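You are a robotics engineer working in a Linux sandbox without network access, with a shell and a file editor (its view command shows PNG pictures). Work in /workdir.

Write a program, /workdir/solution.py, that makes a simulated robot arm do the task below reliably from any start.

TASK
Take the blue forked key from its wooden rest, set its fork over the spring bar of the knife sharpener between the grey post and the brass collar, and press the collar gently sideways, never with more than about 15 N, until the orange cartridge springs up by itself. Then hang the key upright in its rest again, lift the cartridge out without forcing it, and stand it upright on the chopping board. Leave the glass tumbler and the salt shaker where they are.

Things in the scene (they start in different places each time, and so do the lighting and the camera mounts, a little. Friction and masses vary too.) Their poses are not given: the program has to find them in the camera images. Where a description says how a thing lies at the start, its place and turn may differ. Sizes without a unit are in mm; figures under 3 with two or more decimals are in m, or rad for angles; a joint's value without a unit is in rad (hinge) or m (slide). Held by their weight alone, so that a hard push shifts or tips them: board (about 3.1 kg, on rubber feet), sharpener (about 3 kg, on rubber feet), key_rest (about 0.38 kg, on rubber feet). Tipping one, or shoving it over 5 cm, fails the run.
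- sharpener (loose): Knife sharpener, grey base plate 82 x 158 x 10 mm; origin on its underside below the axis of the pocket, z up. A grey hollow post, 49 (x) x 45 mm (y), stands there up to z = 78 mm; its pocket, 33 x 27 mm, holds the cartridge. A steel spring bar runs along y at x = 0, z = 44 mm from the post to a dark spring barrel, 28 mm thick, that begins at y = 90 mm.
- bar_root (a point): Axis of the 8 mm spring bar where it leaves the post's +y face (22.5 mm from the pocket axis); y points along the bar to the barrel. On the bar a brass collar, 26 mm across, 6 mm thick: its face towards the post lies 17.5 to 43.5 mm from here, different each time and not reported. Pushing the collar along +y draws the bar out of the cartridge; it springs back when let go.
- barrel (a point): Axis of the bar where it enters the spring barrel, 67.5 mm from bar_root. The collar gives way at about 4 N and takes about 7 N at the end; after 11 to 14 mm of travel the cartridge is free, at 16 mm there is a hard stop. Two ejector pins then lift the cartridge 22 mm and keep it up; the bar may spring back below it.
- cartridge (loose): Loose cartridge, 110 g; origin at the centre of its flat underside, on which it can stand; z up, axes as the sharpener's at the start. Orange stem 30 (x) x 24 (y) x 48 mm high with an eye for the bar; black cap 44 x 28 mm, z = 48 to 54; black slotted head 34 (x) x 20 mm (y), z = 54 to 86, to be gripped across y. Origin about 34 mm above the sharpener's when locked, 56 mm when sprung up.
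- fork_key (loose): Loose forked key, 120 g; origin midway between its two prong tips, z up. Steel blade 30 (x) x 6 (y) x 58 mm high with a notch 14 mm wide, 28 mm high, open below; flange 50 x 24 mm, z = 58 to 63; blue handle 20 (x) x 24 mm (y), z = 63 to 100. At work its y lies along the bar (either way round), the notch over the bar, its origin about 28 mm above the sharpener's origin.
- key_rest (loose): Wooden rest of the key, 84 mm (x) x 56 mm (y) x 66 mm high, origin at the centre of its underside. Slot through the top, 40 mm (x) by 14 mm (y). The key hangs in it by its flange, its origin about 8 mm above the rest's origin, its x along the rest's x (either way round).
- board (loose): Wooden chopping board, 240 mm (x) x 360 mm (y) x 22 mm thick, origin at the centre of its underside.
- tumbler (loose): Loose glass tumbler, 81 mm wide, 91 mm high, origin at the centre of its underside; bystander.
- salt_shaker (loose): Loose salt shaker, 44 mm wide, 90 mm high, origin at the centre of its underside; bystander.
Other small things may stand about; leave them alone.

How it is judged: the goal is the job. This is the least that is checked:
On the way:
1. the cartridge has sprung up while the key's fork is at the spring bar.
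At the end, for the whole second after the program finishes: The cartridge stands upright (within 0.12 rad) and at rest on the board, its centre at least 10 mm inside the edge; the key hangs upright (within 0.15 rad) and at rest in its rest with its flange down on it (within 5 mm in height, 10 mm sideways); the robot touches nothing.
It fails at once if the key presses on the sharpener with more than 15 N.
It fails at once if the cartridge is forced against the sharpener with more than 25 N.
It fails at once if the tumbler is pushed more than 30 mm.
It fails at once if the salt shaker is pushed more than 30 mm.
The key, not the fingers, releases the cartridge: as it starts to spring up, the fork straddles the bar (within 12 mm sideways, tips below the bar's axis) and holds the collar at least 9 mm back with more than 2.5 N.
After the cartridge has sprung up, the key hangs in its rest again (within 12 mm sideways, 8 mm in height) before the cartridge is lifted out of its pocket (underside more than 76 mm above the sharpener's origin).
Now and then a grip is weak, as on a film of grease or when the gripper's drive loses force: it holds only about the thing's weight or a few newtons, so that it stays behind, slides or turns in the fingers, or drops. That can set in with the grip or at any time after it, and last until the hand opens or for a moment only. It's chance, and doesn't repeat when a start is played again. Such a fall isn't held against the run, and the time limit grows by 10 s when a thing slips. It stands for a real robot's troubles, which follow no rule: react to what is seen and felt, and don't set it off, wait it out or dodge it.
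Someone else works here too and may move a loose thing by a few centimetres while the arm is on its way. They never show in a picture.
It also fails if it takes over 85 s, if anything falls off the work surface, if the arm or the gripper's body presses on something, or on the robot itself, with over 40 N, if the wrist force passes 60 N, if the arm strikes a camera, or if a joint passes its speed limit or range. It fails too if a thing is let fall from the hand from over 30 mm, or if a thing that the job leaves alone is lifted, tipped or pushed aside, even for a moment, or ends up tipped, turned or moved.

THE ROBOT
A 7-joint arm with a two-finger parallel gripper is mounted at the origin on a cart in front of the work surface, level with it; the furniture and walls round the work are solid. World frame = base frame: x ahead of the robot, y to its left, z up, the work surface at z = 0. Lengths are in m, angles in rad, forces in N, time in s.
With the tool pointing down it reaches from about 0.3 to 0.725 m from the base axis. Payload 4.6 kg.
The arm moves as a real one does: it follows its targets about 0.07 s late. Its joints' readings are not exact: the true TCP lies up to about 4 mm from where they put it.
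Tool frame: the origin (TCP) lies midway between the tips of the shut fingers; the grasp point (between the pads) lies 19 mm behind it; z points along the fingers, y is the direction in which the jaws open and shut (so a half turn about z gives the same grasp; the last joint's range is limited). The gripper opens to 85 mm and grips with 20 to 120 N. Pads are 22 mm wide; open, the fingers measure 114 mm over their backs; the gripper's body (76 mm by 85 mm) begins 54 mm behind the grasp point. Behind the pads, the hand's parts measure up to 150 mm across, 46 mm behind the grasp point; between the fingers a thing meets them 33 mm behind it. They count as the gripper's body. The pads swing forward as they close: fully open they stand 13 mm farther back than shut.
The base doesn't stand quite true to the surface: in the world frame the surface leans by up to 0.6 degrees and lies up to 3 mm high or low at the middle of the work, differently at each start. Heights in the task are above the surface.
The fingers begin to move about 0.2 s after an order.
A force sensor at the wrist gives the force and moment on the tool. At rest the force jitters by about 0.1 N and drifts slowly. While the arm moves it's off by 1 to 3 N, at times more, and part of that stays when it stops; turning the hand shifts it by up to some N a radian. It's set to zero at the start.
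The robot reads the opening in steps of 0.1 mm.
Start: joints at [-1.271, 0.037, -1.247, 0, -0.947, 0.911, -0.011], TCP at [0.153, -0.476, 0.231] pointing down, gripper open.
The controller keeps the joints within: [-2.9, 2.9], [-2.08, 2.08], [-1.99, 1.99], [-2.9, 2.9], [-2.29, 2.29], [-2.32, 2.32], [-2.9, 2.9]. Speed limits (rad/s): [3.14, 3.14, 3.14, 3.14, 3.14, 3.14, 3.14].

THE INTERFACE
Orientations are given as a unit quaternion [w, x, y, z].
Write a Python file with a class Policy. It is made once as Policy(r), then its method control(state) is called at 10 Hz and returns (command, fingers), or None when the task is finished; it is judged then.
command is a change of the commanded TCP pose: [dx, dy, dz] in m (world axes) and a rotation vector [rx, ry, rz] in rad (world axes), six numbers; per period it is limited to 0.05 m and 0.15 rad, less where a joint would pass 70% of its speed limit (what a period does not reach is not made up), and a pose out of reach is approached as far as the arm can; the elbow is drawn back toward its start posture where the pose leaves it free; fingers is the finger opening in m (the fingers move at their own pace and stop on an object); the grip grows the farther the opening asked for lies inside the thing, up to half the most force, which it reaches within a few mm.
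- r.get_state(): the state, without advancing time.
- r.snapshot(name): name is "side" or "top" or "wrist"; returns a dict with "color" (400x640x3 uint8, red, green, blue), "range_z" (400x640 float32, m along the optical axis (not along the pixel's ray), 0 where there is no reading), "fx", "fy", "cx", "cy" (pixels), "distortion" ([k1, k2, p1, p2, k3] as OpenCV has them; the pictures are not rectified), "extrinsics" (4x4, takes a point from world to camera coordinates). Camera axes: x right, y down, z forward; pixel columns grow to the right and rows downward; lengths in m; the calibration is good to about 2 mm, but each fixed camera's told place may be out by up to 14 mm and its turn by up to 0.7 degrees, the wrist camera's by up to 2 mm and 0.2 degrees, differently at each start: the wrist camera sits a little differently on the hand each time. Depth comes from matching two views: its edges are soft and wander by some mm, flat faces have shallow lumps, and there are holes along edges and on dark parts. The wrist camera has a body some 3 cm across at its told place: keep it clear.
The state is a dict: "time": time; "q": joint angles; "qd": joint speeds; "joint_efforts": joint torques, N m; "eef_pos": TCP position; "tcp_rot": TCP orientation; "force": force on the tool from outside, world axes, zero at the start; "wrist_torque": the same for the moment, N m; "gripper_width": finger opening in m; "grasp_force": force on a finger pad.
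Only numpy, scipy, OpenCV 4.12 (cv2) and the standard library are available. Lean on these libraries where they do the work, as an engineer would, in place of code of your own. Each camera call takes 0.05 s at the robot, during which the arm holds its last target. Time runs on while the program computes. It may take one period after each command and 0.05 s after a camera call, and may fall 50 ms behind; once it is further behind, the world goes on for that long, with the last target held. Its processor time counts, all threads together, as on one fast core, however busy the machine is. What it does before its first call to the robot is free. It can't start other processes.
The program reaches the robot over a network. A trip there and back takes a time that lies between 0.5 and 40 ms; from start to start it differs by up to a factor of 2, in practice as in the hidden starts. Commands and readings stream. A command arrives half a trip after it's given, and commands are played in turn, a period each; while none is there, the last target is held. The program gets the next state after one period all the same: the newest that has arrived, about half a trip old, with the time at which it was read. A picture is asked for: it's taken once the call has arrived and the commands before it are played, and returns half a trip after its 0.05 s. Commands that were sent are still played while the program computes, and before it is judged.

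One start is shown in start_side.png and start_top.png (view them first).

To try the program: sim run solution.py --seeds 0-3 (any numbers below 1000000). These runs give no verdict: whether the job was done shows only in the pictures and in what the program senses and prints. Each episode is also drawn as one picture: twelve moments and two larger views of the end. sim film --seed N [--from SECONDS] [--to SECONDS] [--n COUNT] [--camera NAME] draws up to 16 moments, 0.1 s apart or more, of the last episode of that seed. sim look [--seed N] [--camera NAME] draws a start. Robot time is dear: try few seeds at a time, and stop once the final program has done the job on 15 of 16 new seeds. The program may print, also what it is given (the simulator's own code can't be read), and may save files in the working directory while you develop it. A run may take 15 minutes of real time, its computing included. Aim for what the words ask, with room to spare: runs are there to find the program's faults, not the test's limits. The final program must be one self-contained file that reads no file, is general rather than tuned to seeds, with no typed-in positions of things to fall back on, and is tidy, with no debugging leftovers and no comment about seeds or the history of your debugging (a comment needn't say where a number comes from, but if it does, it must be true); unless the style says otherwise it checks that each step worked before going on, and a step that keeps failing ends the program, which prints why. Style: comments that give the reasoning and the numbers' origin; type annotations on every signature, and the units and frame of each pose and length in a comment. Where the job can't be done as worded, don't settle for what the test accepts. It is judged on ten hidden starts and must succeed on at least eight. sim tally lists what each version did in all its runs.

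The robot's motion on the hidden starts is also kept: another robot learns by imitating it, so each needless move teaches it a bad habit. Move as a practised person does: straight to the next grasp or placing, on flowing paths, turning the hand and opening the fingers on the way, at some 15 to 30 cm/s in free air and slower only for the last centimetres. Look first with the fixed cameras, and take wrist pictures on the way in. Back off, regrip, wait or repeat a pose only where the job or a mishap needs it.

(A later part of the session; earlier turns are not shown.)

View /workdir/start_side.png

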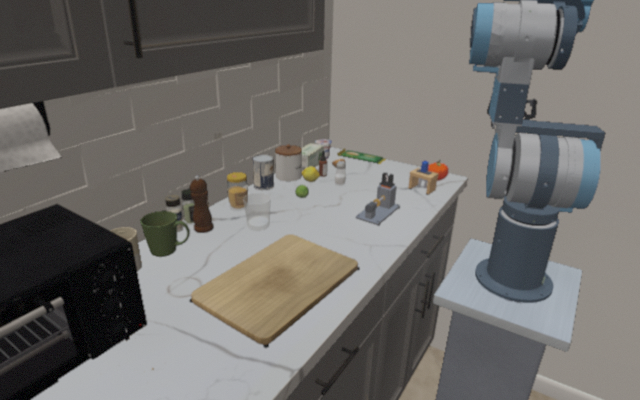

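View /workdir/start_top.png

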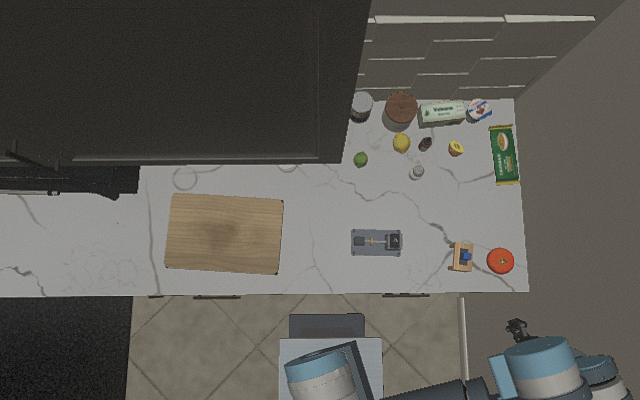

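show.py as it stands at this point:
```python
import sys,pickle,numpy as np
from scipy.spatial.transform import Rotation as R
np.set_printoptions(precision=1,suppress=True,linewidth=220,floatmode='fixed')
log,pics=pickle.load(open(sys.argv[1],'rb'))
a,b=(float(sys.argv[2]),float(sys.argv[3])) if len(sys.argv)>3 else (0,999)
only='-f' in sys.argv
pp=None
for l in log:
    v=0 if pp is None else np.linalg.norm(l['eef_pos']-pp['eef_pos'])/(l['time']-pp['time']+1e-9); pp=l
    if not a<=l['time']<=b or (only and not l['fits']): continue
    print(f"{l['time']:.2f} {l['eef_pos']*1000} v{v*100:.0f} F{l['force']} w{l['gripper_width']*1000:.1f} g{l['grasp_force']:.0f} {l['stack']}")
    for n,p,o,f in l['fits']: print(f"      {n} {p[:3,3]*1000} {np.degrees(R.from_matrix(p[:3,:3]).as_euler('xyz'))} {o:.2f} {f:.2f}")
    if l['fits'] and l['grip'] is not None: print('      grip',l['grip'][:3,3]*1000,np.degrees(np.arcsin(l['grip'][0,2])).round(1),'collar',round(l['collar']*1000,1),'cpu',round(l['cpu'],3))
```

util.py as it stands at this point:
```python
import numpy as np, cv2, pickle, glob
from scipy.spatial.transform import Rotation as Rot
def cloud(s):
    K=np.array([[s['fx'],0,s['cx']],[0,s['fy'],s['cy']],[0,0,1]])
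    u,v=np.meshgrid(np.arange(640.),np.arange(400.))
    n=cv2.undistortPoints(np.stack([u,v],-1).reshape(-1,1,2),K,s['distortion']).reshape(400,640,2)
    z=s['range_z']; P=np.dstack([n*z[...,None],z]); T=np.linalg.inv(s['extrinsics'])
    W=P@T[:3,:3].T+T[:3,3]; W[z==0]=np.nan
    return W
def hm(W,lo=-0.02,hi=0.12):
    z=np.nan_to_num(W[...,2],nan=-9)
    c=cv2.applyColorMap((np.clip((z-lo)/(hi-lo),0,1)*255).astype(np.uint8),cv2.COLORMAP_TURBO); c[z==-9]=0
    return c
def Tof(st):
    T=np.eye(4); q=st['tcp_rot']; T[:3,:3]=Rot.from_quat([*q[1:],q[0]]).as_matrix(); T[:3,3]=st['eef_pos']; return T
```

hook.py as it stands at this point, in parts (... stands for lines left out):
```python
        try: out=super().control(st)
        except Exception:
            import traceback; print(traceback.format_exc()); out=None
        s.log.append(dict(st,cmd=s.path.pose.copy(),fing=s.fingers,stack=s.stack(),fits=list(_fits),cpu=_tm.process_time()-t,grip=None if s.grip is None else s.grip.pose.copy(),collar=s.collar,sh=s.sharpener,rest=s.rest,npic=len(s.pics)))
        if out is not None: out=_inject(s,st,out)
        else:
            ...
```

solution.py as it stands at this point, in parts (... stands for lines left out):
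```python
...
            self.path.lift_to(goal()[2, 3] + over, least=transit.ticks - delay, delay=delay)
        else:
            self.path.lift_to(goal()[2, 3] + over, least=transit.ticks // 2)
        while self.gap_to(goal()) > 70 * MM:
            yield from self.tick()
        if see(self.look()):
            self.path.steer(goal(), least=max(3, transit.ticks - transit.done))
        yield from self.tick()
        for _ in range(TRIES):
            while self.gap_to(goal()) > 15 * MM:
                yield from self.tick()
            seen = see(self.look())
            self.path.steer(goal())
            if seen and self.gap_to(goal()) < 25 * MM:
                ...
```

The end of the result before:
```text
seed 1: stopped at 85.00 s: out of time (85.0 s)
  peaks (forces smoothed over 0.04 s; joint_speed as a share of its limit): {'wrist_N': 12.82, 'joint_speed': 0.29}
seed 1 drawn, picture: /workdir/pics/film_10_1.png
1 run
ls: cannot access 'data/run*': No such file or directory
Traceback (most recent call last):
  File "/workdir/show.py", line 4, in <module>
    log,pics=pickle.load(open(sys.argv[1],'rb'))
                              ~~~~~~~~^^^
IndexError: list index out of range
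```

View /workdir/pics/film_10_1.png

```bash
cd /workdir; sim film --seed 1 --from 2 --to 17 --n 16 --camera wrist
```

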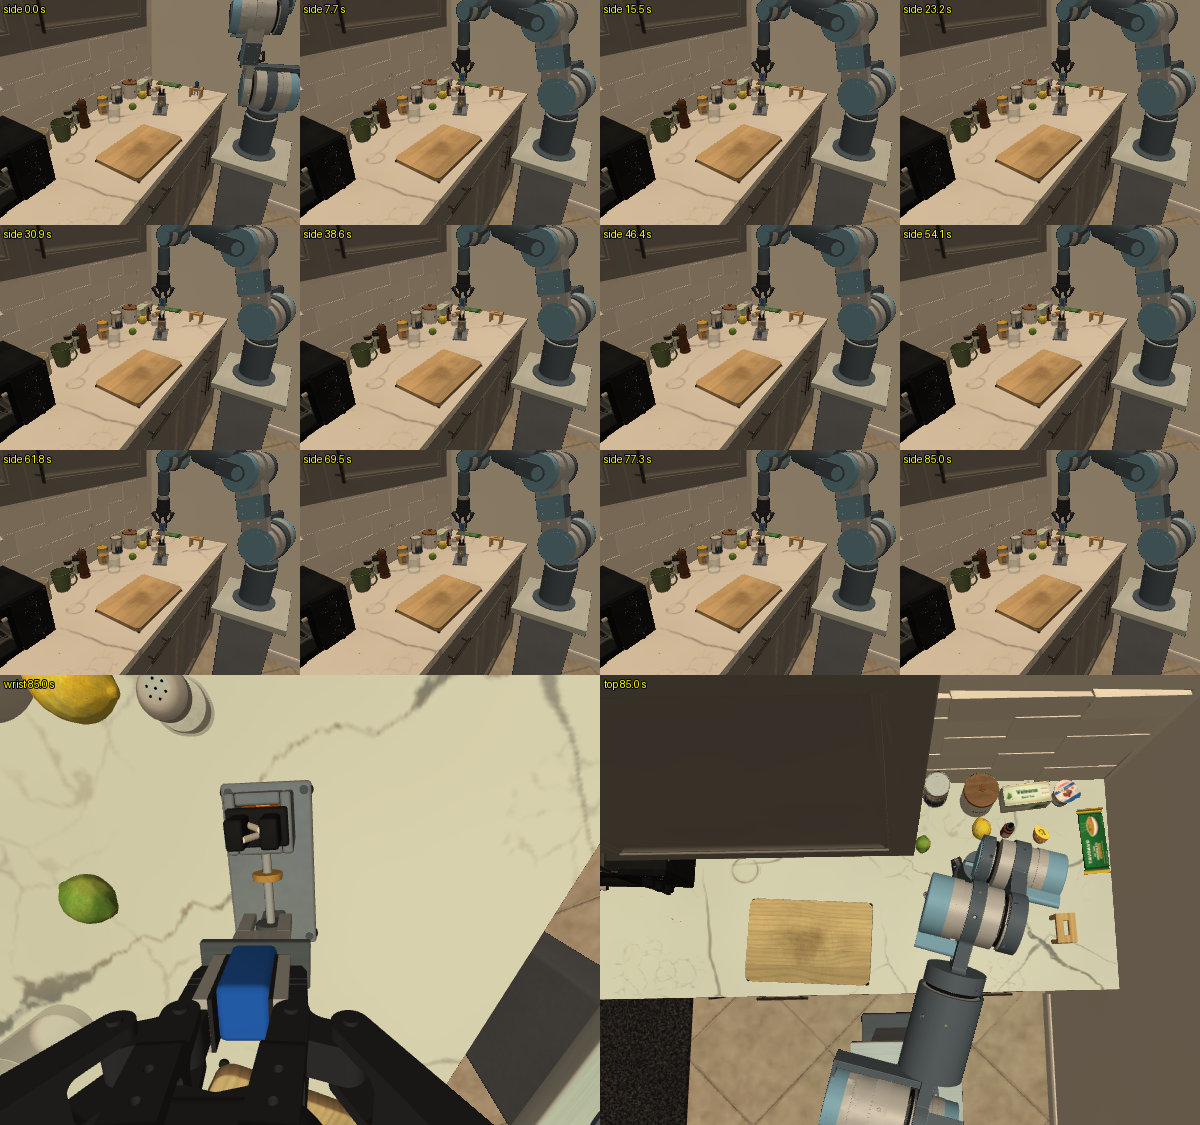

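```text
picture: /workdir/pics/part_0_1.png
```

```bash
cd /workdir; python3 - <<'E'
s=open('solution.py').read()
s=s.replace("while self.gap_to(goal()) >","while self.gap_to(self.path.end) >")
s=s.replace("""        if see(self.look()):
            self.path.steer(goal(), least=max(3, transit.ticks - transit.done))""","""        see(self.look())
        self.path.steer(goal(), least=max(3, transit.ticks - transit.done))""")
open('solution.py','w').write(s)
s=open('hook.py').read()
s=s.replace("        s.log.append(","        if st['time']>75: out=None\n        s.log.append(")
open('hook.py','w').write(s)
E
cat solution.py hook.py inj_top.py > dev.py; sim run dev.py --seeds 1; python3 show.py $(ls -t data/run*|head -1) | cut -c1-140 | head -330
```

```text
seed 1: ran (24.07 s)
  peaks (forces smoothed over 0.04 s; joint_speed as a share of its limit): {'wrist_N': 32.24, 'joint_speed': 0.29}
  printed:
    data/run_2185869_1391.pk
seed 1 drawn, picture: /workdir/pics/film_11_1.png
1 run
0.00 [ 152.9 -475.9  231.0] v0 F[0.0 0.0 0.0] w85.4 g0 take_key/approach
0.23 [ 153.4 -475.8  231.1] v0 F[ 0.2 -0.2 -0.2] w85.4 g0 take_key/approach
0.33 [ 157.7 -475.5  231.3] v4 F[-1.0 -0.7  0.5] w85.4 g0 take_key/approach
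0.43 [ 167.5 -474.3  231.3] v10 F[-0.8 -0.2 -0.1] w75.5 g0 take_key/approach
0.53 [ 182.4 -472.4  231.3] v15 F[-2.2  1.5  0.8] w61.5 g0 take_key/approach
0.63 [ 202.0 -469.9  231.3] v20 F[-1.4  0.0 -1.6] w47.0 g0 take_key/approach
0.73 [ 225.4 -467.0  231.1] v24 F[-1.1  0.5 -2.4] w46.0 g0 take_key/approach
0.83 [ 251.8 -463.7  229.2] v27 F[-2.2 -0.4  0.5] w46.0 g0 take_key/approach
0.93 [ 280.2 -460.1  224.8] v29 F[-2.0 -0.2 -0.4] w46.0 g0 take_key/approach
1.03 [ 309.5 -456.3  218.3] v30 F[-2.0 -1.5  1.8] w46.0 g0 take_key/approach
1.13 [ 338.5 -452.5  210.1] v30 F[-2.4 -0.2 -0.8] w46.0 g0 take_key/approach
1.23 [ 366.1 -448.9  200.9] v29 F[-1.5 -0.1  0.1] w46.0 g0 take_key/approach
      REST [ 452.5 -436.8   -0.3] [ 0.0  0.0 -8.0] 0.29 0.14
      REST [ 468.6 -460.2   -1.4] [0.0 0.0 2.7] 0.95 0.96
      HUNG_KEY [ 469.8 -460.2    6.6] [0.0 0.0 2.6] 0.74 0.97
1.40 [ 392.5 -445.5  191.3] v17 F[-2.6  0.1  0.6] w46.0 g0 take_key/approach
1.50 [ 415.1 -446.6  183.6] v24 F[-1.3 -0.7 -0.4] w46.0 g0 take_key/approach
1.60 [ 437.4 -450.1  175.6] v24 F[-1.9  1.6 -1.9] w46.0 g0 take_key/approach
1.70 [ 455.2 -455.0  169.6] v19 F[-1.5 -1.2 -0.8] w46.0 g0 take_key/approach/finish
      REST [ 468.7 -461.5   -1.2] [0.0 0.0 2.7] 0.88 1.00
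      HUNG_KEY [ 468.6 -461.5    6.7] [0.0 0.0 2.4] 0.69 0.99
1.88 [ 466.3 -459.0  165.1] v7 F[-1.3  0.2  1.3] w46.0 g0 take_key/approach/finish
1.98 [ 469.1 -460.9  158.6] v7 F[-1.0 -0.4  1.2] w46.0 g0 take_key/approach/finish
2.08 [ 469.5 -461.3  145.6] v13 F[-0.1 -0.2  0.3] w46.0 g0 take_key/descend
      REST [ 468.6 -461.6   -1.0] [0.0 0.0 2.7] 0.96 0.99
      HUNG_KEY [ 468.5 -461.2    6.8] [0.0 0.0 2.5] 0.80 0.97
2.24 [ 468.8 -461.2  129.1] v10 F[0.3 0.2 1.1] w46.0 g0 take_key/descend
2.34 [ 469.1 -461.6  115.5] v14 F[-1.1  0.2  0.2] w46.0 g0 take_key/descend
2.44 [ 468.5 -461.1  102.7] v13 F[-1.7 -0.8 -0.0] w46.0 g0 take_key/close_on
2.54 [ 468.6 -461.2   92.3] v10 F[-1.3  0.1  0.1] w46.0 g0 take_key/close_on
2.64 [ 468.6 -461.2   82.6] v10 F[-0.4 -0.1  0.3] w46.0 g0 take_key/close_on
2.74 [ 468.4 -461.2   75.9] v7 F[-1.3 -0.9  0.1] w35.3 g0 take_key/close_on
2.84 [ 468.4 -461.2   73.9] v2 F[-2.4 -0.1  1.3] w20.3 g1 take_key/close_on
2.94 [ 468.4 -461.4   74.0] v0 F[-3.5  2.4 12.8] w19.2 g59 take_key/rise
3.04 [ 468.7 -461.7   74.7] v1 F[-0.9 -1.0 -2.5] w19.2 g59 take_key/rise
3.14 [ 468.1 -461.1   82.6] v8 F[-1.2 -0.5 -2.7] w19.2 g59 take_key/rise
3.24 [ 468.3 -461.3  102.4] v20 F[-1.0  0.4 -3.7] w19.2 g59 take_key/rise
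3.34 [ 468.7 -461.7  128.6] v26 F[-2.2 -0.8 -2.7] w19.2 g59 unlock/approach
      KEY [ 471.9 -461.2   68.6] [ 0.0 -0.0  2.5] 0.85 0.92
      grip [-0.5 -3.2 67.0] 0.1 collar 40.0 cpu 0.016
3.52 [ 468.8 -461.6  157.2] v16 F[-3.4 -1.0 -3.9] w19.2 g59 unlock/approach
3.62 [ 468.9 -457.8  178.2] v21 F[-0.7 -1.3 -2.2] w19.2 g59 unlock/approach
3.72 [ 472.0 -450.3  194.2] v18 F[-0.9 -1.1 -0.5] w19.2 g59 unlock/approach
3.82 [ 475.9 -437.2  200.0] v15 F[-0.2 -0.8 -0.9] w19.2 g59 unlock/approach
3.92 [ 481.0 -420.1  199.6] v18 F[-2.7 -0.2 -3.0] w19.2 g59 unlock/approach
4.02 [ 487.0 -399.8  199.6] v21 F[-1.5 -0.4 -2.4] w19.2 g59 unlock/approach
4.12 [ 494.1 -376.9  199.8] v24 F[ 0.1 -1.0 -0.4] w19.2 g59 unlock/approach
4.22 [ 501.7 -351.8  200.0] v26 F[-0.2 -1.4 -1.0] w19.2 g59 unlock/approach
4.32 [ 509.8 -325.2  200.1] v28 F[ 0.9 -1.1 -1.9] w19.2 g59 unlock/approach
4.42 [ 518.1 -298.1  200.1] v28 F[ 0.4 -0.8 -0.3] w19.2 g59 unlock/approach
4.52 [ 526.2 -271.1  200.2] v28 F[ 1.1  0.4 -0.4] w19.2 g59 unlock/approach
4.62 [ 534.1 -245.1  200.2] v27 F[ 0.8  0.2 -0.6] w19.2 g59 unlock/approach
4.72 [ 541.4 -220.9  200.2] v25 F[ 0.9 -0.8 -1.2] w19.2 g59 unlock/approach
      KEY [ 545.6 -215.7  133.1] [ 0.2  0.0 17.6] 0.80 0.91
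      SHARPENER [ 583.9 -181.7   -2.5] [0.0 0.0 7.3] 0.15 0.43
      SHARPENER [ 593.6 -190.7   -2.5] [ 0.0  0.0 24.1] 0.98 0.92
      grip [-0.5 -3.4 67.0] 0.2 collar 40.0 cpu 0.064
4.88 [ 548.3 -198.9  200.2] v14 F[-0.4 -2.1 -1.1] w19.2 g59 unlock/approach
4.98 [ 555.1 -184.0  199.9] v16 F[-1.0 -0.6 -0.1] w19.2 g59 unlock/approach
5.08 [ 563.6 -172.4  200.0] v14 F[-0.5  1.4 -1.3] w19.2 g59 unlock/approach
      KEY [ 568.6 -169.1  133.1] [-0.1  0.0 22.0] 0.84 0.89
      SHARPENER [ 594.3 -191.4   -2.5] [ 0.0  0.0 24.4] 0.92 0.97
      grip [-0.3 -3.3 66.9] 0.1 collar 43.6 cpu 0.026
5.26 [ 571.0 -165.7  200.0] v6 F[-0.5  0.6 -2.1] w19.2 g59 unlock/approach/finish
5.36 [ 575.1 -162.7  199.1] v5 F[ 0.1  0.0 -1.4] w19.2 g59 unlock/approach/finish
5.46 [ 576.8 -161.0  192.9] v7 F[0.8 0.3 0.0] w19.2 g59 unlock/approach/finish
5.56 [ 576.3 -160.4  178.3] v15 F[ 2.2  0.2 -0.5] w19.2 g59 unlock/descend
      KEY [ 579.1 -158.8  108.6] [-0.0  0.0 24.4] 0.84 0.89
      SHARPENER [ 594.5 -191.2   -2.3] [ 0.0  0.0 24.4] 0.94 0.90
      grip [-0.4 -3.4 67.0] 0.1 collar 43.6 cpu 0.027
5.72 [ 575.9 -160.0  161.7] v10 F[-0.0  0.7 -0.3] w19.2 g59 unlock/descend
5.83 [ 576.6 -160.0  149.6] v12 F[ 0.1  0.4 -1.8] w19.2 g59 unlock/descend
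5.92 [ 576.2 -159.7  140.8] v9 F[-0.2  0.9 -2.4] w19.2 g59 unlock/descend
6.03 [ 576.6 -159.7  134.6] v6 F[ 0.4  0.3 -1.1] w19.2 g59 unlock/descend
6.12 [ 576.7 -159.7  126.9] v8 F[ 0.6  0.9 -1.2] w19.2 g59 unlock/descend
6.22 [ 576.6 -159.7  118.3] v9 F[ 0.2  1.4 -0.7] w19.2 g59 unlock/descend
6.33 [ 576.5 -159.6  109.9] v8 F[-0.0  0.2 -2.0] w19.2 g59 unlock/descend
6.42 [ 576.5 -159.6  102.6] v7 F[ 1.2  1.1 -0.9] w19.2 g59 unlock/descend
6.53 [ 576.4 -159.6   97.1] v6 F[ 0.8 -0.0 -1.4] w19.2 g59 unlock/finish
6.62 [ 576.4 -159.5   93.9] v3 F[ 0.8  0.7 -1.5] w19.2 g59 unlock/finish
6.72 [ 576.2 -159.0   92.6] v1 F[ 0.3 -0.2 -0.9] w19.2 g59 unlock/finish
6.83 [ 576.1 -157.8   92.6] v1 F[ 0.5  0.4 -1.3] w19.2 g59 unlock/finish
6.92 [ 575.1 -155.9   92.8] v2 F[-0.1  0.6 -1.3] w19.2 g59 unlock/finish
7.03 [ 574.3 -154.0   93.0] v2 F[ 1.7 -4.2 -1.6] w19.2 g59 unlock/finish
7.12 [ 573.4 -152.1   93.2] v2 F[ 2.7 -3.6 -1.2] w19.2 g59 unlock/finish
7.22 [ 572.4 -150.0   93.2] v2 F[ 3.1 -4.8 -2.2] w19.2 g59 unlock/finish
7.33 [ 571.7 -148.4   93.2] v2 F[ 3.2 -5.0 -1.8] w19.2 g59 unlock/finish
7.42 [ 571.3 -147.4   93.2] v1 F[ 3.1 -4.9 -2.0] w19.2 g59 unlock
      KEY [ 574.3 -146.1   26.1] [-0.4 -0.1 24.4] 0.84 0.95
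      grip [-0.1 -3.3 67.1] -0.1 collar 43.6 cpu 0.019
7.60 [ 571.1 -146.9   93.2] v0 F[ 3.3 -5.0 -1.7] w19.2 g59 unlock
      KEY [ 574.2 -145.7   26.2] [-0.5 -0.1 24.4] 0.84 0.94
      grip [ 0.0 -3.3 67.0] -0.2 collar 43.6 cpu 0.016
7.77 [ 570.8 -146.2   93.2] v0 F[ 3.3 -5.3 -1.5] w19.2 g59 unlock
      KEY [ 573.8 -144.9   26.1] [-0.4 -0.1 24.4] 0.84 0.95
      grip [-0.1 -3.3 67.1] -0.1 collar 43.6 cpu 0.014
7.94 [ 570.4 -145.5   93.2] v0 F[ 3.6 -5.4 -1.6] w19.2 g59 unlock
      KEY [ 573.5 -144.2   26.2] [-0.4 -0.1 24.4] 0.84 0.93
      grip [-0.1 -3.3 67.0] -0.1 collar 43.6 cpu 0.014
8.11 [ 570.1 -144.8   93.2] v0 F[ 3.6 -5.4 -1.8] w19.2 g59 unlock
      KEY [ 573.2 -143.5   26.2] [-0.4 -0.1 24.4] 0.82 0.93
      grip [-0.0 -3.3 67.0] -0.2 collar 43.6 cpu 0.012
8.28 [ 569.8 -144.0   93.2] v0 F[ 3.4 -5.3 -1.8] w19.2 g59 unlock
      KEY [ 573.0 -142.9   26.1] [-0.5 -0.1 24.4] 0.84 0.91
      grip [ 0.0 -3.3 67.1] -0.2 collar 43.6 cpu 0.013
8.45 [ 569.5 -143.3   93.3] v0 F[ 3.9 -5.5 -2.0] w19.2 g59 unlock
      KEY [ 572.5 -142.0   26.1] [-0.3 -0.1 24.4] 0.82 0.93
      grip [-0.1 -3.3 67.1] -0.0 collar 43.6 cpu 0.018
8.62 [ 569.1 -142.6   93.3] v0 F[ 3.8 -5.5 -1.6] w19.2 g59 unlock
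      KEY [ 572.2 -141.3   26.2] [-0.3 -0.1 24.4] 0.84 0.95
      grip [-0.1 -3.3 67.1] -0.1 collar 43.6 cpu 0.014
8.79 [ 568.8 -141.9   93.3] v0 F[ 3.7 -5.3 -1.7] w19.2 g59 unlock/finish
8.89 [ 568.7 -141.5   93.2] v0 F[ 3.7 -5.4 -1.0] w19.2 g59 unlock/finish
8.99 [ 569.3 -143.1   93.0] v2 F[ 3.1 -4.7 -0.7] w19.2 g59 unlock/finish
9.09 [ 571.2 -147.4   93.0] v5 F[ 2.1 -4.4 -0.7] w19.2 g59 unlock/finish
9.19 [ 573.4 -152.4   92.9] v5 F[ 2.7 -3.5 -0.0] w19.2 g59 unlock/rise
9.29 [ 574.4 -156.0   93.5] v4 F[ 0.4  1.1 -1.9] w19.2 g59 unlock/rise
9.39 [ 575.2 -157.5   98.9] v6 F[ 0.2  0.1 -3.0] w19.2 g59 unlock/rise
9.49 [ 575.4 -157.6  111.5] v13 F[-0.1  1.0 -3.3] w19.2 g59 unlock/rise
9.59 [ 575.6 -157.7  130.3] v19 F[ 0.1  1.0 -0.9] w19.2 g59 unlock/rise
9.69 [ 575.8 -157.7  152.1] v22 F[ 1.7  0.4 -0.9] w19.2 g59 unlock/rise
9.79 [ 575.9 -157.8  174.5] v22 F[ 0.5 -0.9  0.7] w19.2 g59 unlock/rise
9.89 [ 576.0 -157.8  195.0] v21 F[ 0.8 -0.4 -0.8] w19.2 g59 hang_key/approach
9.99 [ 576.0 -158.4  211.6] v17 F[ 0.4  0.9 -1.3] w19.2 g59 hang_key/approach
10.09 [ 574.7 -161.8  221.0] v10 F[ 1.5  1.0 -0.5] w19.2 g59 hang_key/approach
10.19 [ 571.6 -169.7  223.2] v9 F[ 0.3  2.0 -0.4] w19.2 g59 hang_key/approach
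10.29 [ 567.1 -181.9  223.1] v13 F[ 2.4 -0.4 -0.7] w19.2 g59 hang_key/approach
10.39 [ 561.0 -198.1  222.9] v17 F[ 0.8  0.5 -1.2] w19.2 g59 hang_key/approach
10.49 [ 553.7 -217.5  222.9] v21 F[ 1.6 -0.3 -1.9] w19.2 g59 hang_key/approach
10.59 [ 545.1 -239.6  222.3] v24 F[ 1.4  0.5 -1.7] w19.2 g59 hang_key/approach
10.69 [ 536.3 -264.0  221.1] v26 F[-0.2 -1.3 -0.9] w19.2 g59 hang_key/approach
10.79 [ 527.0 -289.8  218.1] v28 F[-1.0  2.0 -1.3] w19.2 g59 hang_key/approach
10.89 [ 517.3 -316.2  213.5] v28 F[-0.6  0.4 -1.7] w19.2 g59 hang_key/approach
10.99 [ 507.8 -342.4  207.7] v28 F[-0.1 -1.5 -0.3] w19.2 g59 hang_key/approach
11.09 [ 498.6 -367.6  201.1] v28 F[-1.8 -1.8 -0.3] w19.2 g59 hang_key/approach
11.19 [ 490.0 -391.1  194.1] v26 F[-1.6  0.2 -0.2] w19.2 g59 hang_key/approach
      KEY [ 491.0 -395.7  125.3] [0.3 0.1 7.3] 0.85 0.92
      REST [ 469.4 -461.7   -1.1] [0.0 0.0 2.7] 1.00 1.00
      grip [-0.5 -3.3 67.1] 0.2 collar 43.6 cpu 0.026
11.37 [ 482.2 -412.6  187.2] v14 F[0.5 2.3 0.4] w19.2 g59 hang_key/approach
11.47 [ 477.5 -429.5  181.7] v18 F[ 0.3 -1.1 -2.4] w19.2 g59 hang_key/approach
11.57 [ 472.3 -444.0  175.9] v16 F[-1.5 -1.2 -1.9] w19.2 g59 hang_key/approach
      KEY [ 474.8 -445.4  108.1] [ 0.1 -0.0  3.8] 0.84 0.92
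      REST [ 468.8 -461.6   -1.2] [0.0 0.0 2.7] 0.88 1.00
      grip [-0.5 -3.3 67.0] 0.2 collar 43.6 cpu 0.022
11.73 [ 468.3 -454.8  171.9] v7 F[-0.6 -0.2 -1.0] w19.2 g59 hang_key/approach/finish
11.83 [ 466.7 -460.0  169.5] v6 F[-1.2 -0.8 -0.1] w19.2 g59 hang_key/approach/finish
11.93 [ 466.0 -462.5  164.0] v6 F[-0.5 -1.1  0.3] w19.2 g59 hang_key/set_down/descend
      KEY [ 469.3 -462.6   94.8] [-0.4 -0.1  2.7] 0.89 0.90
      REST [ 468.6 -462.1   -1.1] [0.0 0.0 2.7] 0.92 0.96
      grip [-0.1 -3.2 66.9] -0.1 collar 43.6 cpu 0.024
12.11 [ 465.5 -462.2  153.0] v6 F[-0.7 -0.2 -0.8] w19.2 g59 hang_key/set_down/descend
12.21 [ 465.4 -462.8  142.8] v10 F[-0.9 -0.1 -0.5] w19.2 g59 hang_key/set_down/descend
12.31 [ 465.2 -462.6  133.8] v9 F[-0.5 -0.4 -1.5] w19.2 g59 hang_key/set_down/descend
12.41 [ 465.4 -462.8  126.1] v8 F[-1.4 -0.9 -0.0] w19.2 g59 hang_key/set_down/descend
12.51 [ 465.5 -462.9  116.8] v9 F[-1.7 -0.1  0.6] w19.2 g59 hang_key/set_down/descend
12.61 [ 465.4 -462.8  106.5] v10 F[-1.0 -0.1 -0.9] w19.2 g59 hang_key/set_down/descend
12.71 [ 465.3 -462.7   96.4] v10 F[-1.3 -1.2  0.2] w19.2 g59 hang_key/set_down/descend
12.81 [ 465.3 -462.7   87.7] v9 F[-1.0 -0.2 -1.4] w19.2 g59 hang_key/set_down/descend
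12.91 [ 465.4 -462.6   81.0] v7 F[-0.2 -0.4 -1.4] w19.2 g59 hang_key/set_down
13.01 [ 465.4 -462.7   76.9] v4 F[-1.1 -1.1 -1.0] w19.2 g59 hang_key/set_down
13.11 [ 465.4 -462.7   75.0] v2 F[-1.0 -0.0 -1.0] w19.2 g59 hang_key/set_down
13.21 [ 465.5 -462.8   74.4] v1 F[-0.9 -0.5 -0.6] w19.2 g59 hang_key/set_down
13.31 [ 465.6 -462.9   74.1] v0 F[-3.5  1.6 10.2] w19.2 g60 hang_key/let_go
13.55 [ 465.7 -463.0   74.1] v0 F[-5.5  3.7 15.1] w19.2 g61 hang_key/let_go
13.65 [ 465.7 -463.0   74.1] v0 F[-6.0  4.3 15.5] w19.2 g61 hang_key/let_go
13.75 [ 466.1 -463.4   73.4] v1 F[-0.7 -0.6  0.3] w30.1 g0 hang_key/rise
13.85 [ 465.7 -463.0   74.1] v1 F[-0.5 -0.3 -2.1] w44.7 g0 hang_key/rise
13.95 [ 464.8 -462.1   85.6] v12 F[-1.8  0.2 -2.3] w46.0 g0 hang_key/rise
14.05 [ 465.3 -462.5  111.2] v26 F[-0.6 -2.0  0.5] w46.0 g0 take_cartridge/approach
      REST [ 468.5 -461.4   -1.1] [0.0 0.0 2.9] 0.91 0.98
      HUNG_KEY [ 469.2 -462.7    6.7] [0.0 0.0 2.3] 0.67 0.97
14.22 [ 465.9 -463.1  141.4] v18 F[-1.3 -1.5 -1.4] w46.0 g0 take_cartridge/approach
14.32 [ 465.7 -461.4  159.8] v19 F[-1.3 -0.3  1.6] w46.0 g0 take_cartridge/approach
14.42 [ 468.1 -458.2  168.5] v10 F[-1.9 -0.1 -0.5] w46.0 g0 take_cartridge/approach
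14.52 [ 470.5 -451.8  169.7] v7 F[-1.6  0.3 -0.2] w46.0 g0 take_cartridge/approach
14.62 [ 474.2 -444.1  170.3] v9 F[-0.4  0.3 -0.1] w46.0 g0 take_cartridge/approach
14.72 [ 478.8 -434.6  171.5] v11 F[-0.8 -0.5  0.2] w46.0 g0 take_cartridge/approach
14.82 [ 484.3 -423.5  172.7] v12 F[-0.1 -0.6 -0.4] w46.0 g0 take_cartridge/approach
14.92 [ 490.4 -410.9  173.8] v14 F[ 0.4  0.4 -0.1] w46.0 g0 take_cartridge/approach
15.02 [ 497.2 -397.0  174.9] v16 F[ 0.1 -1.0  0.4] w46.0 g0 take_cartridge/approach
15.12 [ 504.5 -382.0  175.8] v17 F[ 0.2  0.8 -0.4] w46.0 g0 take_cartridge/approach
15.22 [ 512.2 -366.2  176.5] v18 F[-0.2  1.1 -1.6] w46.0 g0 take_cartridge/approach
15.32 [ 520.2 -349.7  176.9] v18 F[ 1.2  3.0 -1.7] w46.0 g0 take_cartridge/approach
15.42 [ 528.4 -333.0  177.0] v19 F[2.5 1.4 1.6] w46.0 g0 take_cartridge/approach
15.52 [ 536.5 -316.1  177.0] v19 F[1.4 4.2 0.9] w46.0 g0 take_cartridge/approach
15.62 [ 544.6 -299.5  177.0] v19 F[ 1.0  3.2 -0.0] w46.0 g0 take_cartridge/approach
15.72 [ 552.5 -283.3  177.0] v18 F[ 1.4  4.5 -1.0] w46.0 g0 take_cartridge/approach
15.82 [ 560.0 -267.8  177.0] v17 F[ 1.4  4.0 -1.8] w46.0 g0 take_cartridge/approach
      SHARPENER [ 589.0 -188.8   -2.8] [ 0.0  0.0 24.4] 0.98 0.98
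15.99 [ 567.0 -252.5  177.0] v10 F[ 0.9  2.9 -0.1] w46.0 g0 take_cartridge/approach
16.09 [ 572.4 -240.0  176.8] v14 F[-0.1  4.0 -1.1] w46.0 g0 take_cartridge/approach
16.19 [ 577.4 -227.5  176.6] v13 F[ 0.7  5.5 -0.7] w46.0 g0 take_cartridge/approach
16.29 [ 581.6 -216.7  176.6] v12 F[1.5 6.6 0.4] w46.0 g0 take_cartridge/approach
16.39 [ 584.9 -207.7  176.7] v10 F[ 1.5  6.7 -0.0] w46.0 g0 take_cartridge/approach
      SHARPENER [ 588.2 -190.5   -2.6] [ 0.0  0.0 23.9] 0.96 0.99
16.56 [ 587.4 -200.4  176.8] v5 F[ 0.5  5.6 -1.1] w46.0 g0 take_cartridge/approach/finish
16.66 [ 588.8 -196.4  175.9] v4 F[0.4 6.1 0.4] w46.0 g0 take_cartridge/approach/finish
16.76 [ 589.5 -194.1  170.3] v6 F[0.3 6.7 1.1] w46.0 g0 take_cartridge/descend
      SHARPENER [ 588.0 -190.8   -2.6] [ 0.0  0.0 23.9] 0.95 0.99
16.93 [ 589.4 -193.6  159.1] v6 F[1.2 6.4 1.9] w46.0 g0 take_cartridge/descend
17.03 [ 589.7 -193.8  147.5] v12 F[1.0 6.3 0.0] w46.0 g0 take_cartridge/descend
17.13 [ 589.2 -193.7  136.4] v11 F[ 0.2  7.0 -0.2] w46.0 g0 take_cartridge/close_on
17.23 [ 589.3 -193.7  127.4] v9 F[ 0.9  6.1 -0.3] w46.0 g0 take_cartridge/close_on
17.33 [ 589.3 -193.7  119.0] v8 F[ 0.2  5.7 -1.4] w46.0 g0 take_cartridge/close_on
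17.43 [ 589.2 -193.7  113.3] v6 F[ 0.4  6.3 -0.5] w35.3 g0 take_cartridge/close_on
17.53 [ 589.3 -193.7  111.6] v2 F[ 1.3  5.7 -0.0] w20.2 g0 take_cartridge/close_on
17.63 [ 589.3 -193.7  111.6] v0 F[0.3 6.9 1.1] w18.8 g61 take_cartridge/rise
17.73 [ 589.4 -193.7  111.6] v0 F[0.1 6.7 0.9] w18.8 g61 take_cartridge/rise
17.83 [ 589.7 -193.9  112.9] v1 F[ 0.6  6.7 -1.8] w18.8 g61 take_cartridge/rise
17.93 [ 589.4 -193.8  117.4] v4 F[ 0.9  7.3 -1.9] w18.8 g61 take_cartridge/rise
18.03 [ 589.4 -193.9  124.2] v7 F[ 0.7  6.9 -1.6] w18.8 g61 take_cartridge/rise
18.13 [ 589.5 -193.9  132.0] v8 F[ 0.5  7.0 -1.4] w18.8 g61 take_cartridge/rise
18.23 [ 589.5 -194.0  139.9] v8 F[ 0.3  6.5 -0.9] w18.8 g61 place_cartridge/approach
18.33 [ 589.2 -193.9  146.9] v7 F[ 1.7  6.2 -1.5] w18.8 g61 place_cartridge/approach
18.43 [ 587.8 -191.9  152.6] v6 F[ 0.7  5.8 -1.2] w18.8 g61 place_cartridge/approach
18.53 [ 584.3 -186.2  156.5] v8 F[-0.1  5.9  0.2] w18.8 g61 place_cartridge/approach
18.63 [ 579.2 -177.3  157.2] v10 F[ 0.9  5.9 -1.5] w18.8 g61 place_cartridge/approach
18.73 [ 572.3 -165.5  157.0] v14 F[ 0.3  4.7 -0.7] w18.8 g61 place_cartridge/approach
18.83 [ 563.8 -151.2  157.0] v17 F[ 0.2  6.7 -0.7] w18.8 g61 place_cartridge/approach
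18.93 [ 553.9 -134.4  157.0] v19 F[ 1.1  5.4 -0.6] w18.8 g61 place_cartridge/approach
19.03 [ 542.7 -115.5  157.1] v22 F[-0.1  6.4 -0.8] w18.8 g61 place_cartridge/approach
19.13 [530.3 -94.6 157.0] v24 F[ 0.3  4.3 -2.1] w18.8 g61 place_cartridge/approach
19.23 [517.1 -72.2 156.6] v26 F[ 2.3  5.1 -1.3] w18.8 g61 place_cartridge/approach
19.33 [503.2 -48.7 155.6] v27 F[ 0.3  5.3 -0.9] w18.8 g61 place_cartridge/approach
19.43 [488.8 -24.5 154.1] v28 F[ 1.1  6.2 -1.2] w18.8 g61 place_cartridge/approach
19.53 [474.2   0.1 152.0] v29 F[ 1.0  4.8 -1.5] w18.8 g61 place_cartridge/approach
19.63 [459.7  24.6 149.6] v29 F[ 0.0  5.4 -0.9] w18.8 g61 place_cartridge/approach
19.73 [445.4  48.5 146.8] v28 F[ 0.3  5.5 -1.2] w18.8 g61 place_cartridge/approach
19.83 [431.8  71.5 143.8] v27 F[ 2.1  6.0 -1.1] w18.8 g61 place_cartridge/approach
19.93 [418.8  93.2 140.8] v25 F[ 0.1  5.8 -2.0] w18.8 g61 place_cartridge/approach
20.03 [406.9 113.2 137.7] v23 F[-0.5  6.5 -1.5] w18.8 g61 place_cartridge/approach
      CARTRIDGE [404.5 119.7  79.3] [ 0.0  0.5 24.0] 0.89 0.94
      BOARD [433.8 291.8  -2.8] [ 0.0  0.0 -7.0] 0.10 0.94
      BOARD [416.0 271.1  -2.8] [0.0 0.0 3.0] 0.24 0.89
      BOARD [414.5 273.5  -2.9] [0.0 0.0 1.0] 0.56 0.88
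      grip [ 0.8 -3.3 57.9] 0.5 collar 43.6 cpu 0.035
20.20 [396.1 131.9 134.7] v13 F[ 1.4  6.5 -0.1] w18.8 g61 place_cartridge/approach
20.30 [387.4 146.1 132.1] v17 F[ 0.2  6.3 -2.1] w18.8 g61 place_cartridge/approach
20.40 [379.3 159.0 129.8] v15 F[-0.2  6.1 -1.9] w18.8 g61 place_cartridge/approach
20.50 [372.9 169.2 128.0] v12 F[ 0.8  6.9 -1.7] w18.8 g61 place_cartridge/approach
      CARTRIDGE [371.7 173.9  69.8] [-0.0  0.4 23.9] 0.82 0.91
      BOARD [437.0 292.5  -2.6] [ 0.0  0.0 -2.4] 0.45 0.99
      BOARD [434.6 276.0  -2.6] [ 0.0  0.0 -3.7] 0.33 0.93
      BOARD [436.5 278.0  -2.5] [ 0.0  0.0 -2.2] 0.88 0.98
      grip [ 0.7 -3.2 57.9] 0.8 collar 43.6 cpu 0.075
20.68 [368.7 175.7 126.5] v5 F[ 0.7  6.1 -1.0] w18.8 g61 place_cartridge/approach
20.77 [368.6 174.7 125.7] v1 F[ 0.2  7.0 -1.2] w18.8 g61 place_cartridge/approach/finish
20.88 [370.6 169.6 124.3] v6 F[-0.4  5.2 -1.0] w18.8 g61 place_cartridge/approach/finish
20.98 [372.1 166.4 118.1] v7 F[ 0.6  5.9 -0.3] w18.8 g61 place_cartridge/set_down/descend
      CARTRIDGE [372.5 169.9  58.4] [-0.0 -0.2 23.9] 0.82 0.90
      BOARD [436.3 278.0  -2.6] [ 0.0  0.0 -2.2] 0.87 0.98
      grip [ 0.8 -3.2 57.9] 0.6 collar 43.6 cpu 0.023
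21.14 [372.2 166.2 105.1] v8 F[ 0.2  6.4 -0.4] w18.8 g61 place_cartridge/set_down/descend
21.24 [372.5 166.4  91.6] v14 F[ 0.3  5.8 -2.2] w18.8 g61 place_cartridge/set_down
21.34 [371.9 166.3  81.5] v10 F[ 0.6  6.5 -2.3] w18.8 g61 place_cartridge/set_down
21.44 [372.4 166.5  79.2] v2 F[-6.5  2.5 29.7] w18.8 g65 place_cartridge/let_go
21.68 [372.4 166.5  79.2] v0 F[-6.9  2.3 31.6] w18.8 g65 place_cartridge/let_go
21.78 [372.4 166.5  79.2] v0 F[-7.0  2.3 31.2] w18.8 g65 place_cartridge/let_go
21.88 [372.7 166.7  78.3] v1 F[0.5 6.4 0.2] w29.6 g0 place_cartridge/finish
21.98 [372.6 166.6  78.3] v0 F[ 0.3  6.3 -0.1] w44.5 g0 place_cartridge/finish
22.08 [372.2 166.4  83.5] v5 F[ 1.1  6.5 -1.0] w46.0 g0 place_cartridge/finish
22.18 [372.1 166.4  95.9] v12 F[ 0.6  6.9 -0.9] w46.0 g0 place_cartridge/finish
22.28 [372.4 166.5 111.4] v16 F[1.1 6.3 0.8] w46.0 g0 place_cartridge/finish
22.38 [372.6 166.6 125.8] v14 F[0.3 5.9 0.4] w46.0 g0 place_cartridge/finish
22.48 [372.7 166.6 135.1] v9 F[0.7 5.8 0.9] w46.0 g0 
      CARTRIDGE [371.7 170.2  21.7] [ 0.3  0.9 23.3] 0.87 0.95
```

View /workdir/pics/film_11_1.png

```bash
cd /workdir; cat > pic.py <<'E'
import sys,pickle,cv2,numpy as np
from util import *
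log,pics=pickle.load(open(sys.argv[1],'rb'))
if len(sys.argv)==2:
    for i,p in enumerate(pics): print(i,p['name'],round(p['t'],2),p['stack'])
else:
    ims=[]
    for i in sys.argv[2:]:
        p=pics[int(i.rstrip('d'))]
        ims.append(hm(cloud(p),-.01,.16) if i[-1]=='d' else (255*(p['color'][...,::-1]/230)**.75).clip(0,255).astype(np.uint8))
    while len(ims)%3: ims.append(ims[0]*0)
    cv2.imwrite('m.png',np.vstack([np.hstack(ims[i:i+3]) for i in range(0,len(ims),3)]))
E
f=$(ls -t data/run*|head -1); python3 pic.py $f;  python3 pic.py $f 5 6 8 9 9d 16 19 20 24 25 28 29
```

View /workdir/m.png

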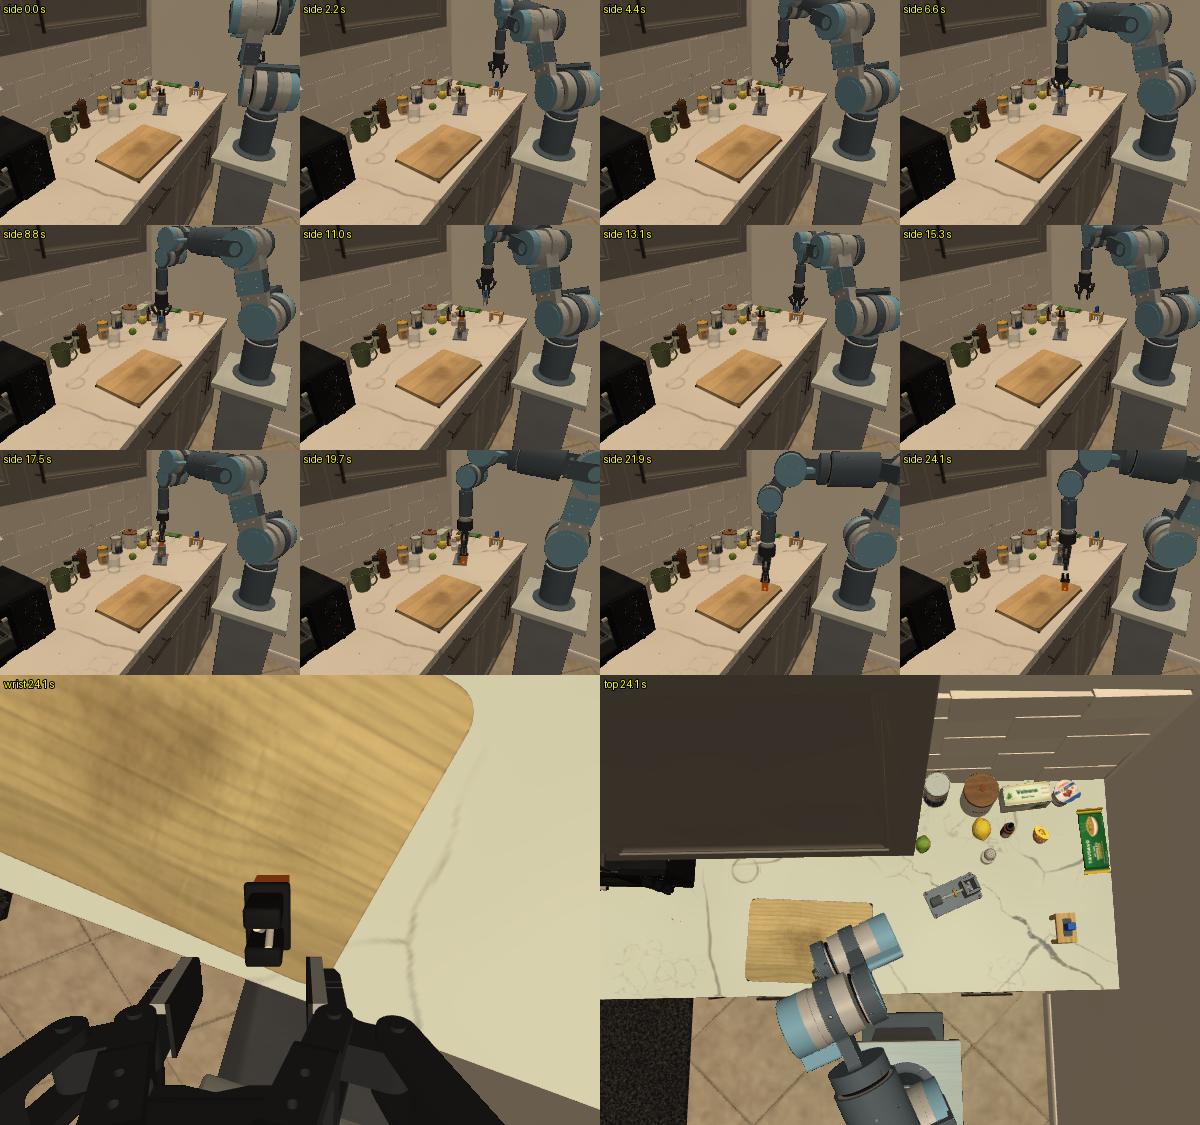

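```text
0 top 0.0 
1 wrist 0.0 
2 wrist 1.23 
3 wrist 1.7 
4 wrist 2.08 
5 wrist 3.34 
6 wrist 4.72 
7 wrist 5.08 
8 wrist 5.56 
9 wrist 7.42 
10 wrist 7.6 
11 wrist 7.77 
12 wrist 7.94 
13 wrist 8.11 
14 wrist 8.28 
15 wrist 8.45 
16 wrist 8.62 
17 wrist 11.19 
18 wrist 11.57 
19 wrist 11.93 
20 top 13.31 hang_key/let_go
21 side 13.31 hang_key/let_go
22 wrist 14.05 
23 wrist 15.82 
24 wrist 16.39 
25 wrist 16.76 
26 wrist 20.03 
27 wrist 20.5 
28 wrist 20.98 
29 top 21.44 place_cartridge/let_go
30 side 21.44 place_cartridge/let_go
31 wrist 22.48 
32 top 22.48 
33 side 22.48 
34 wrist 22.48
```

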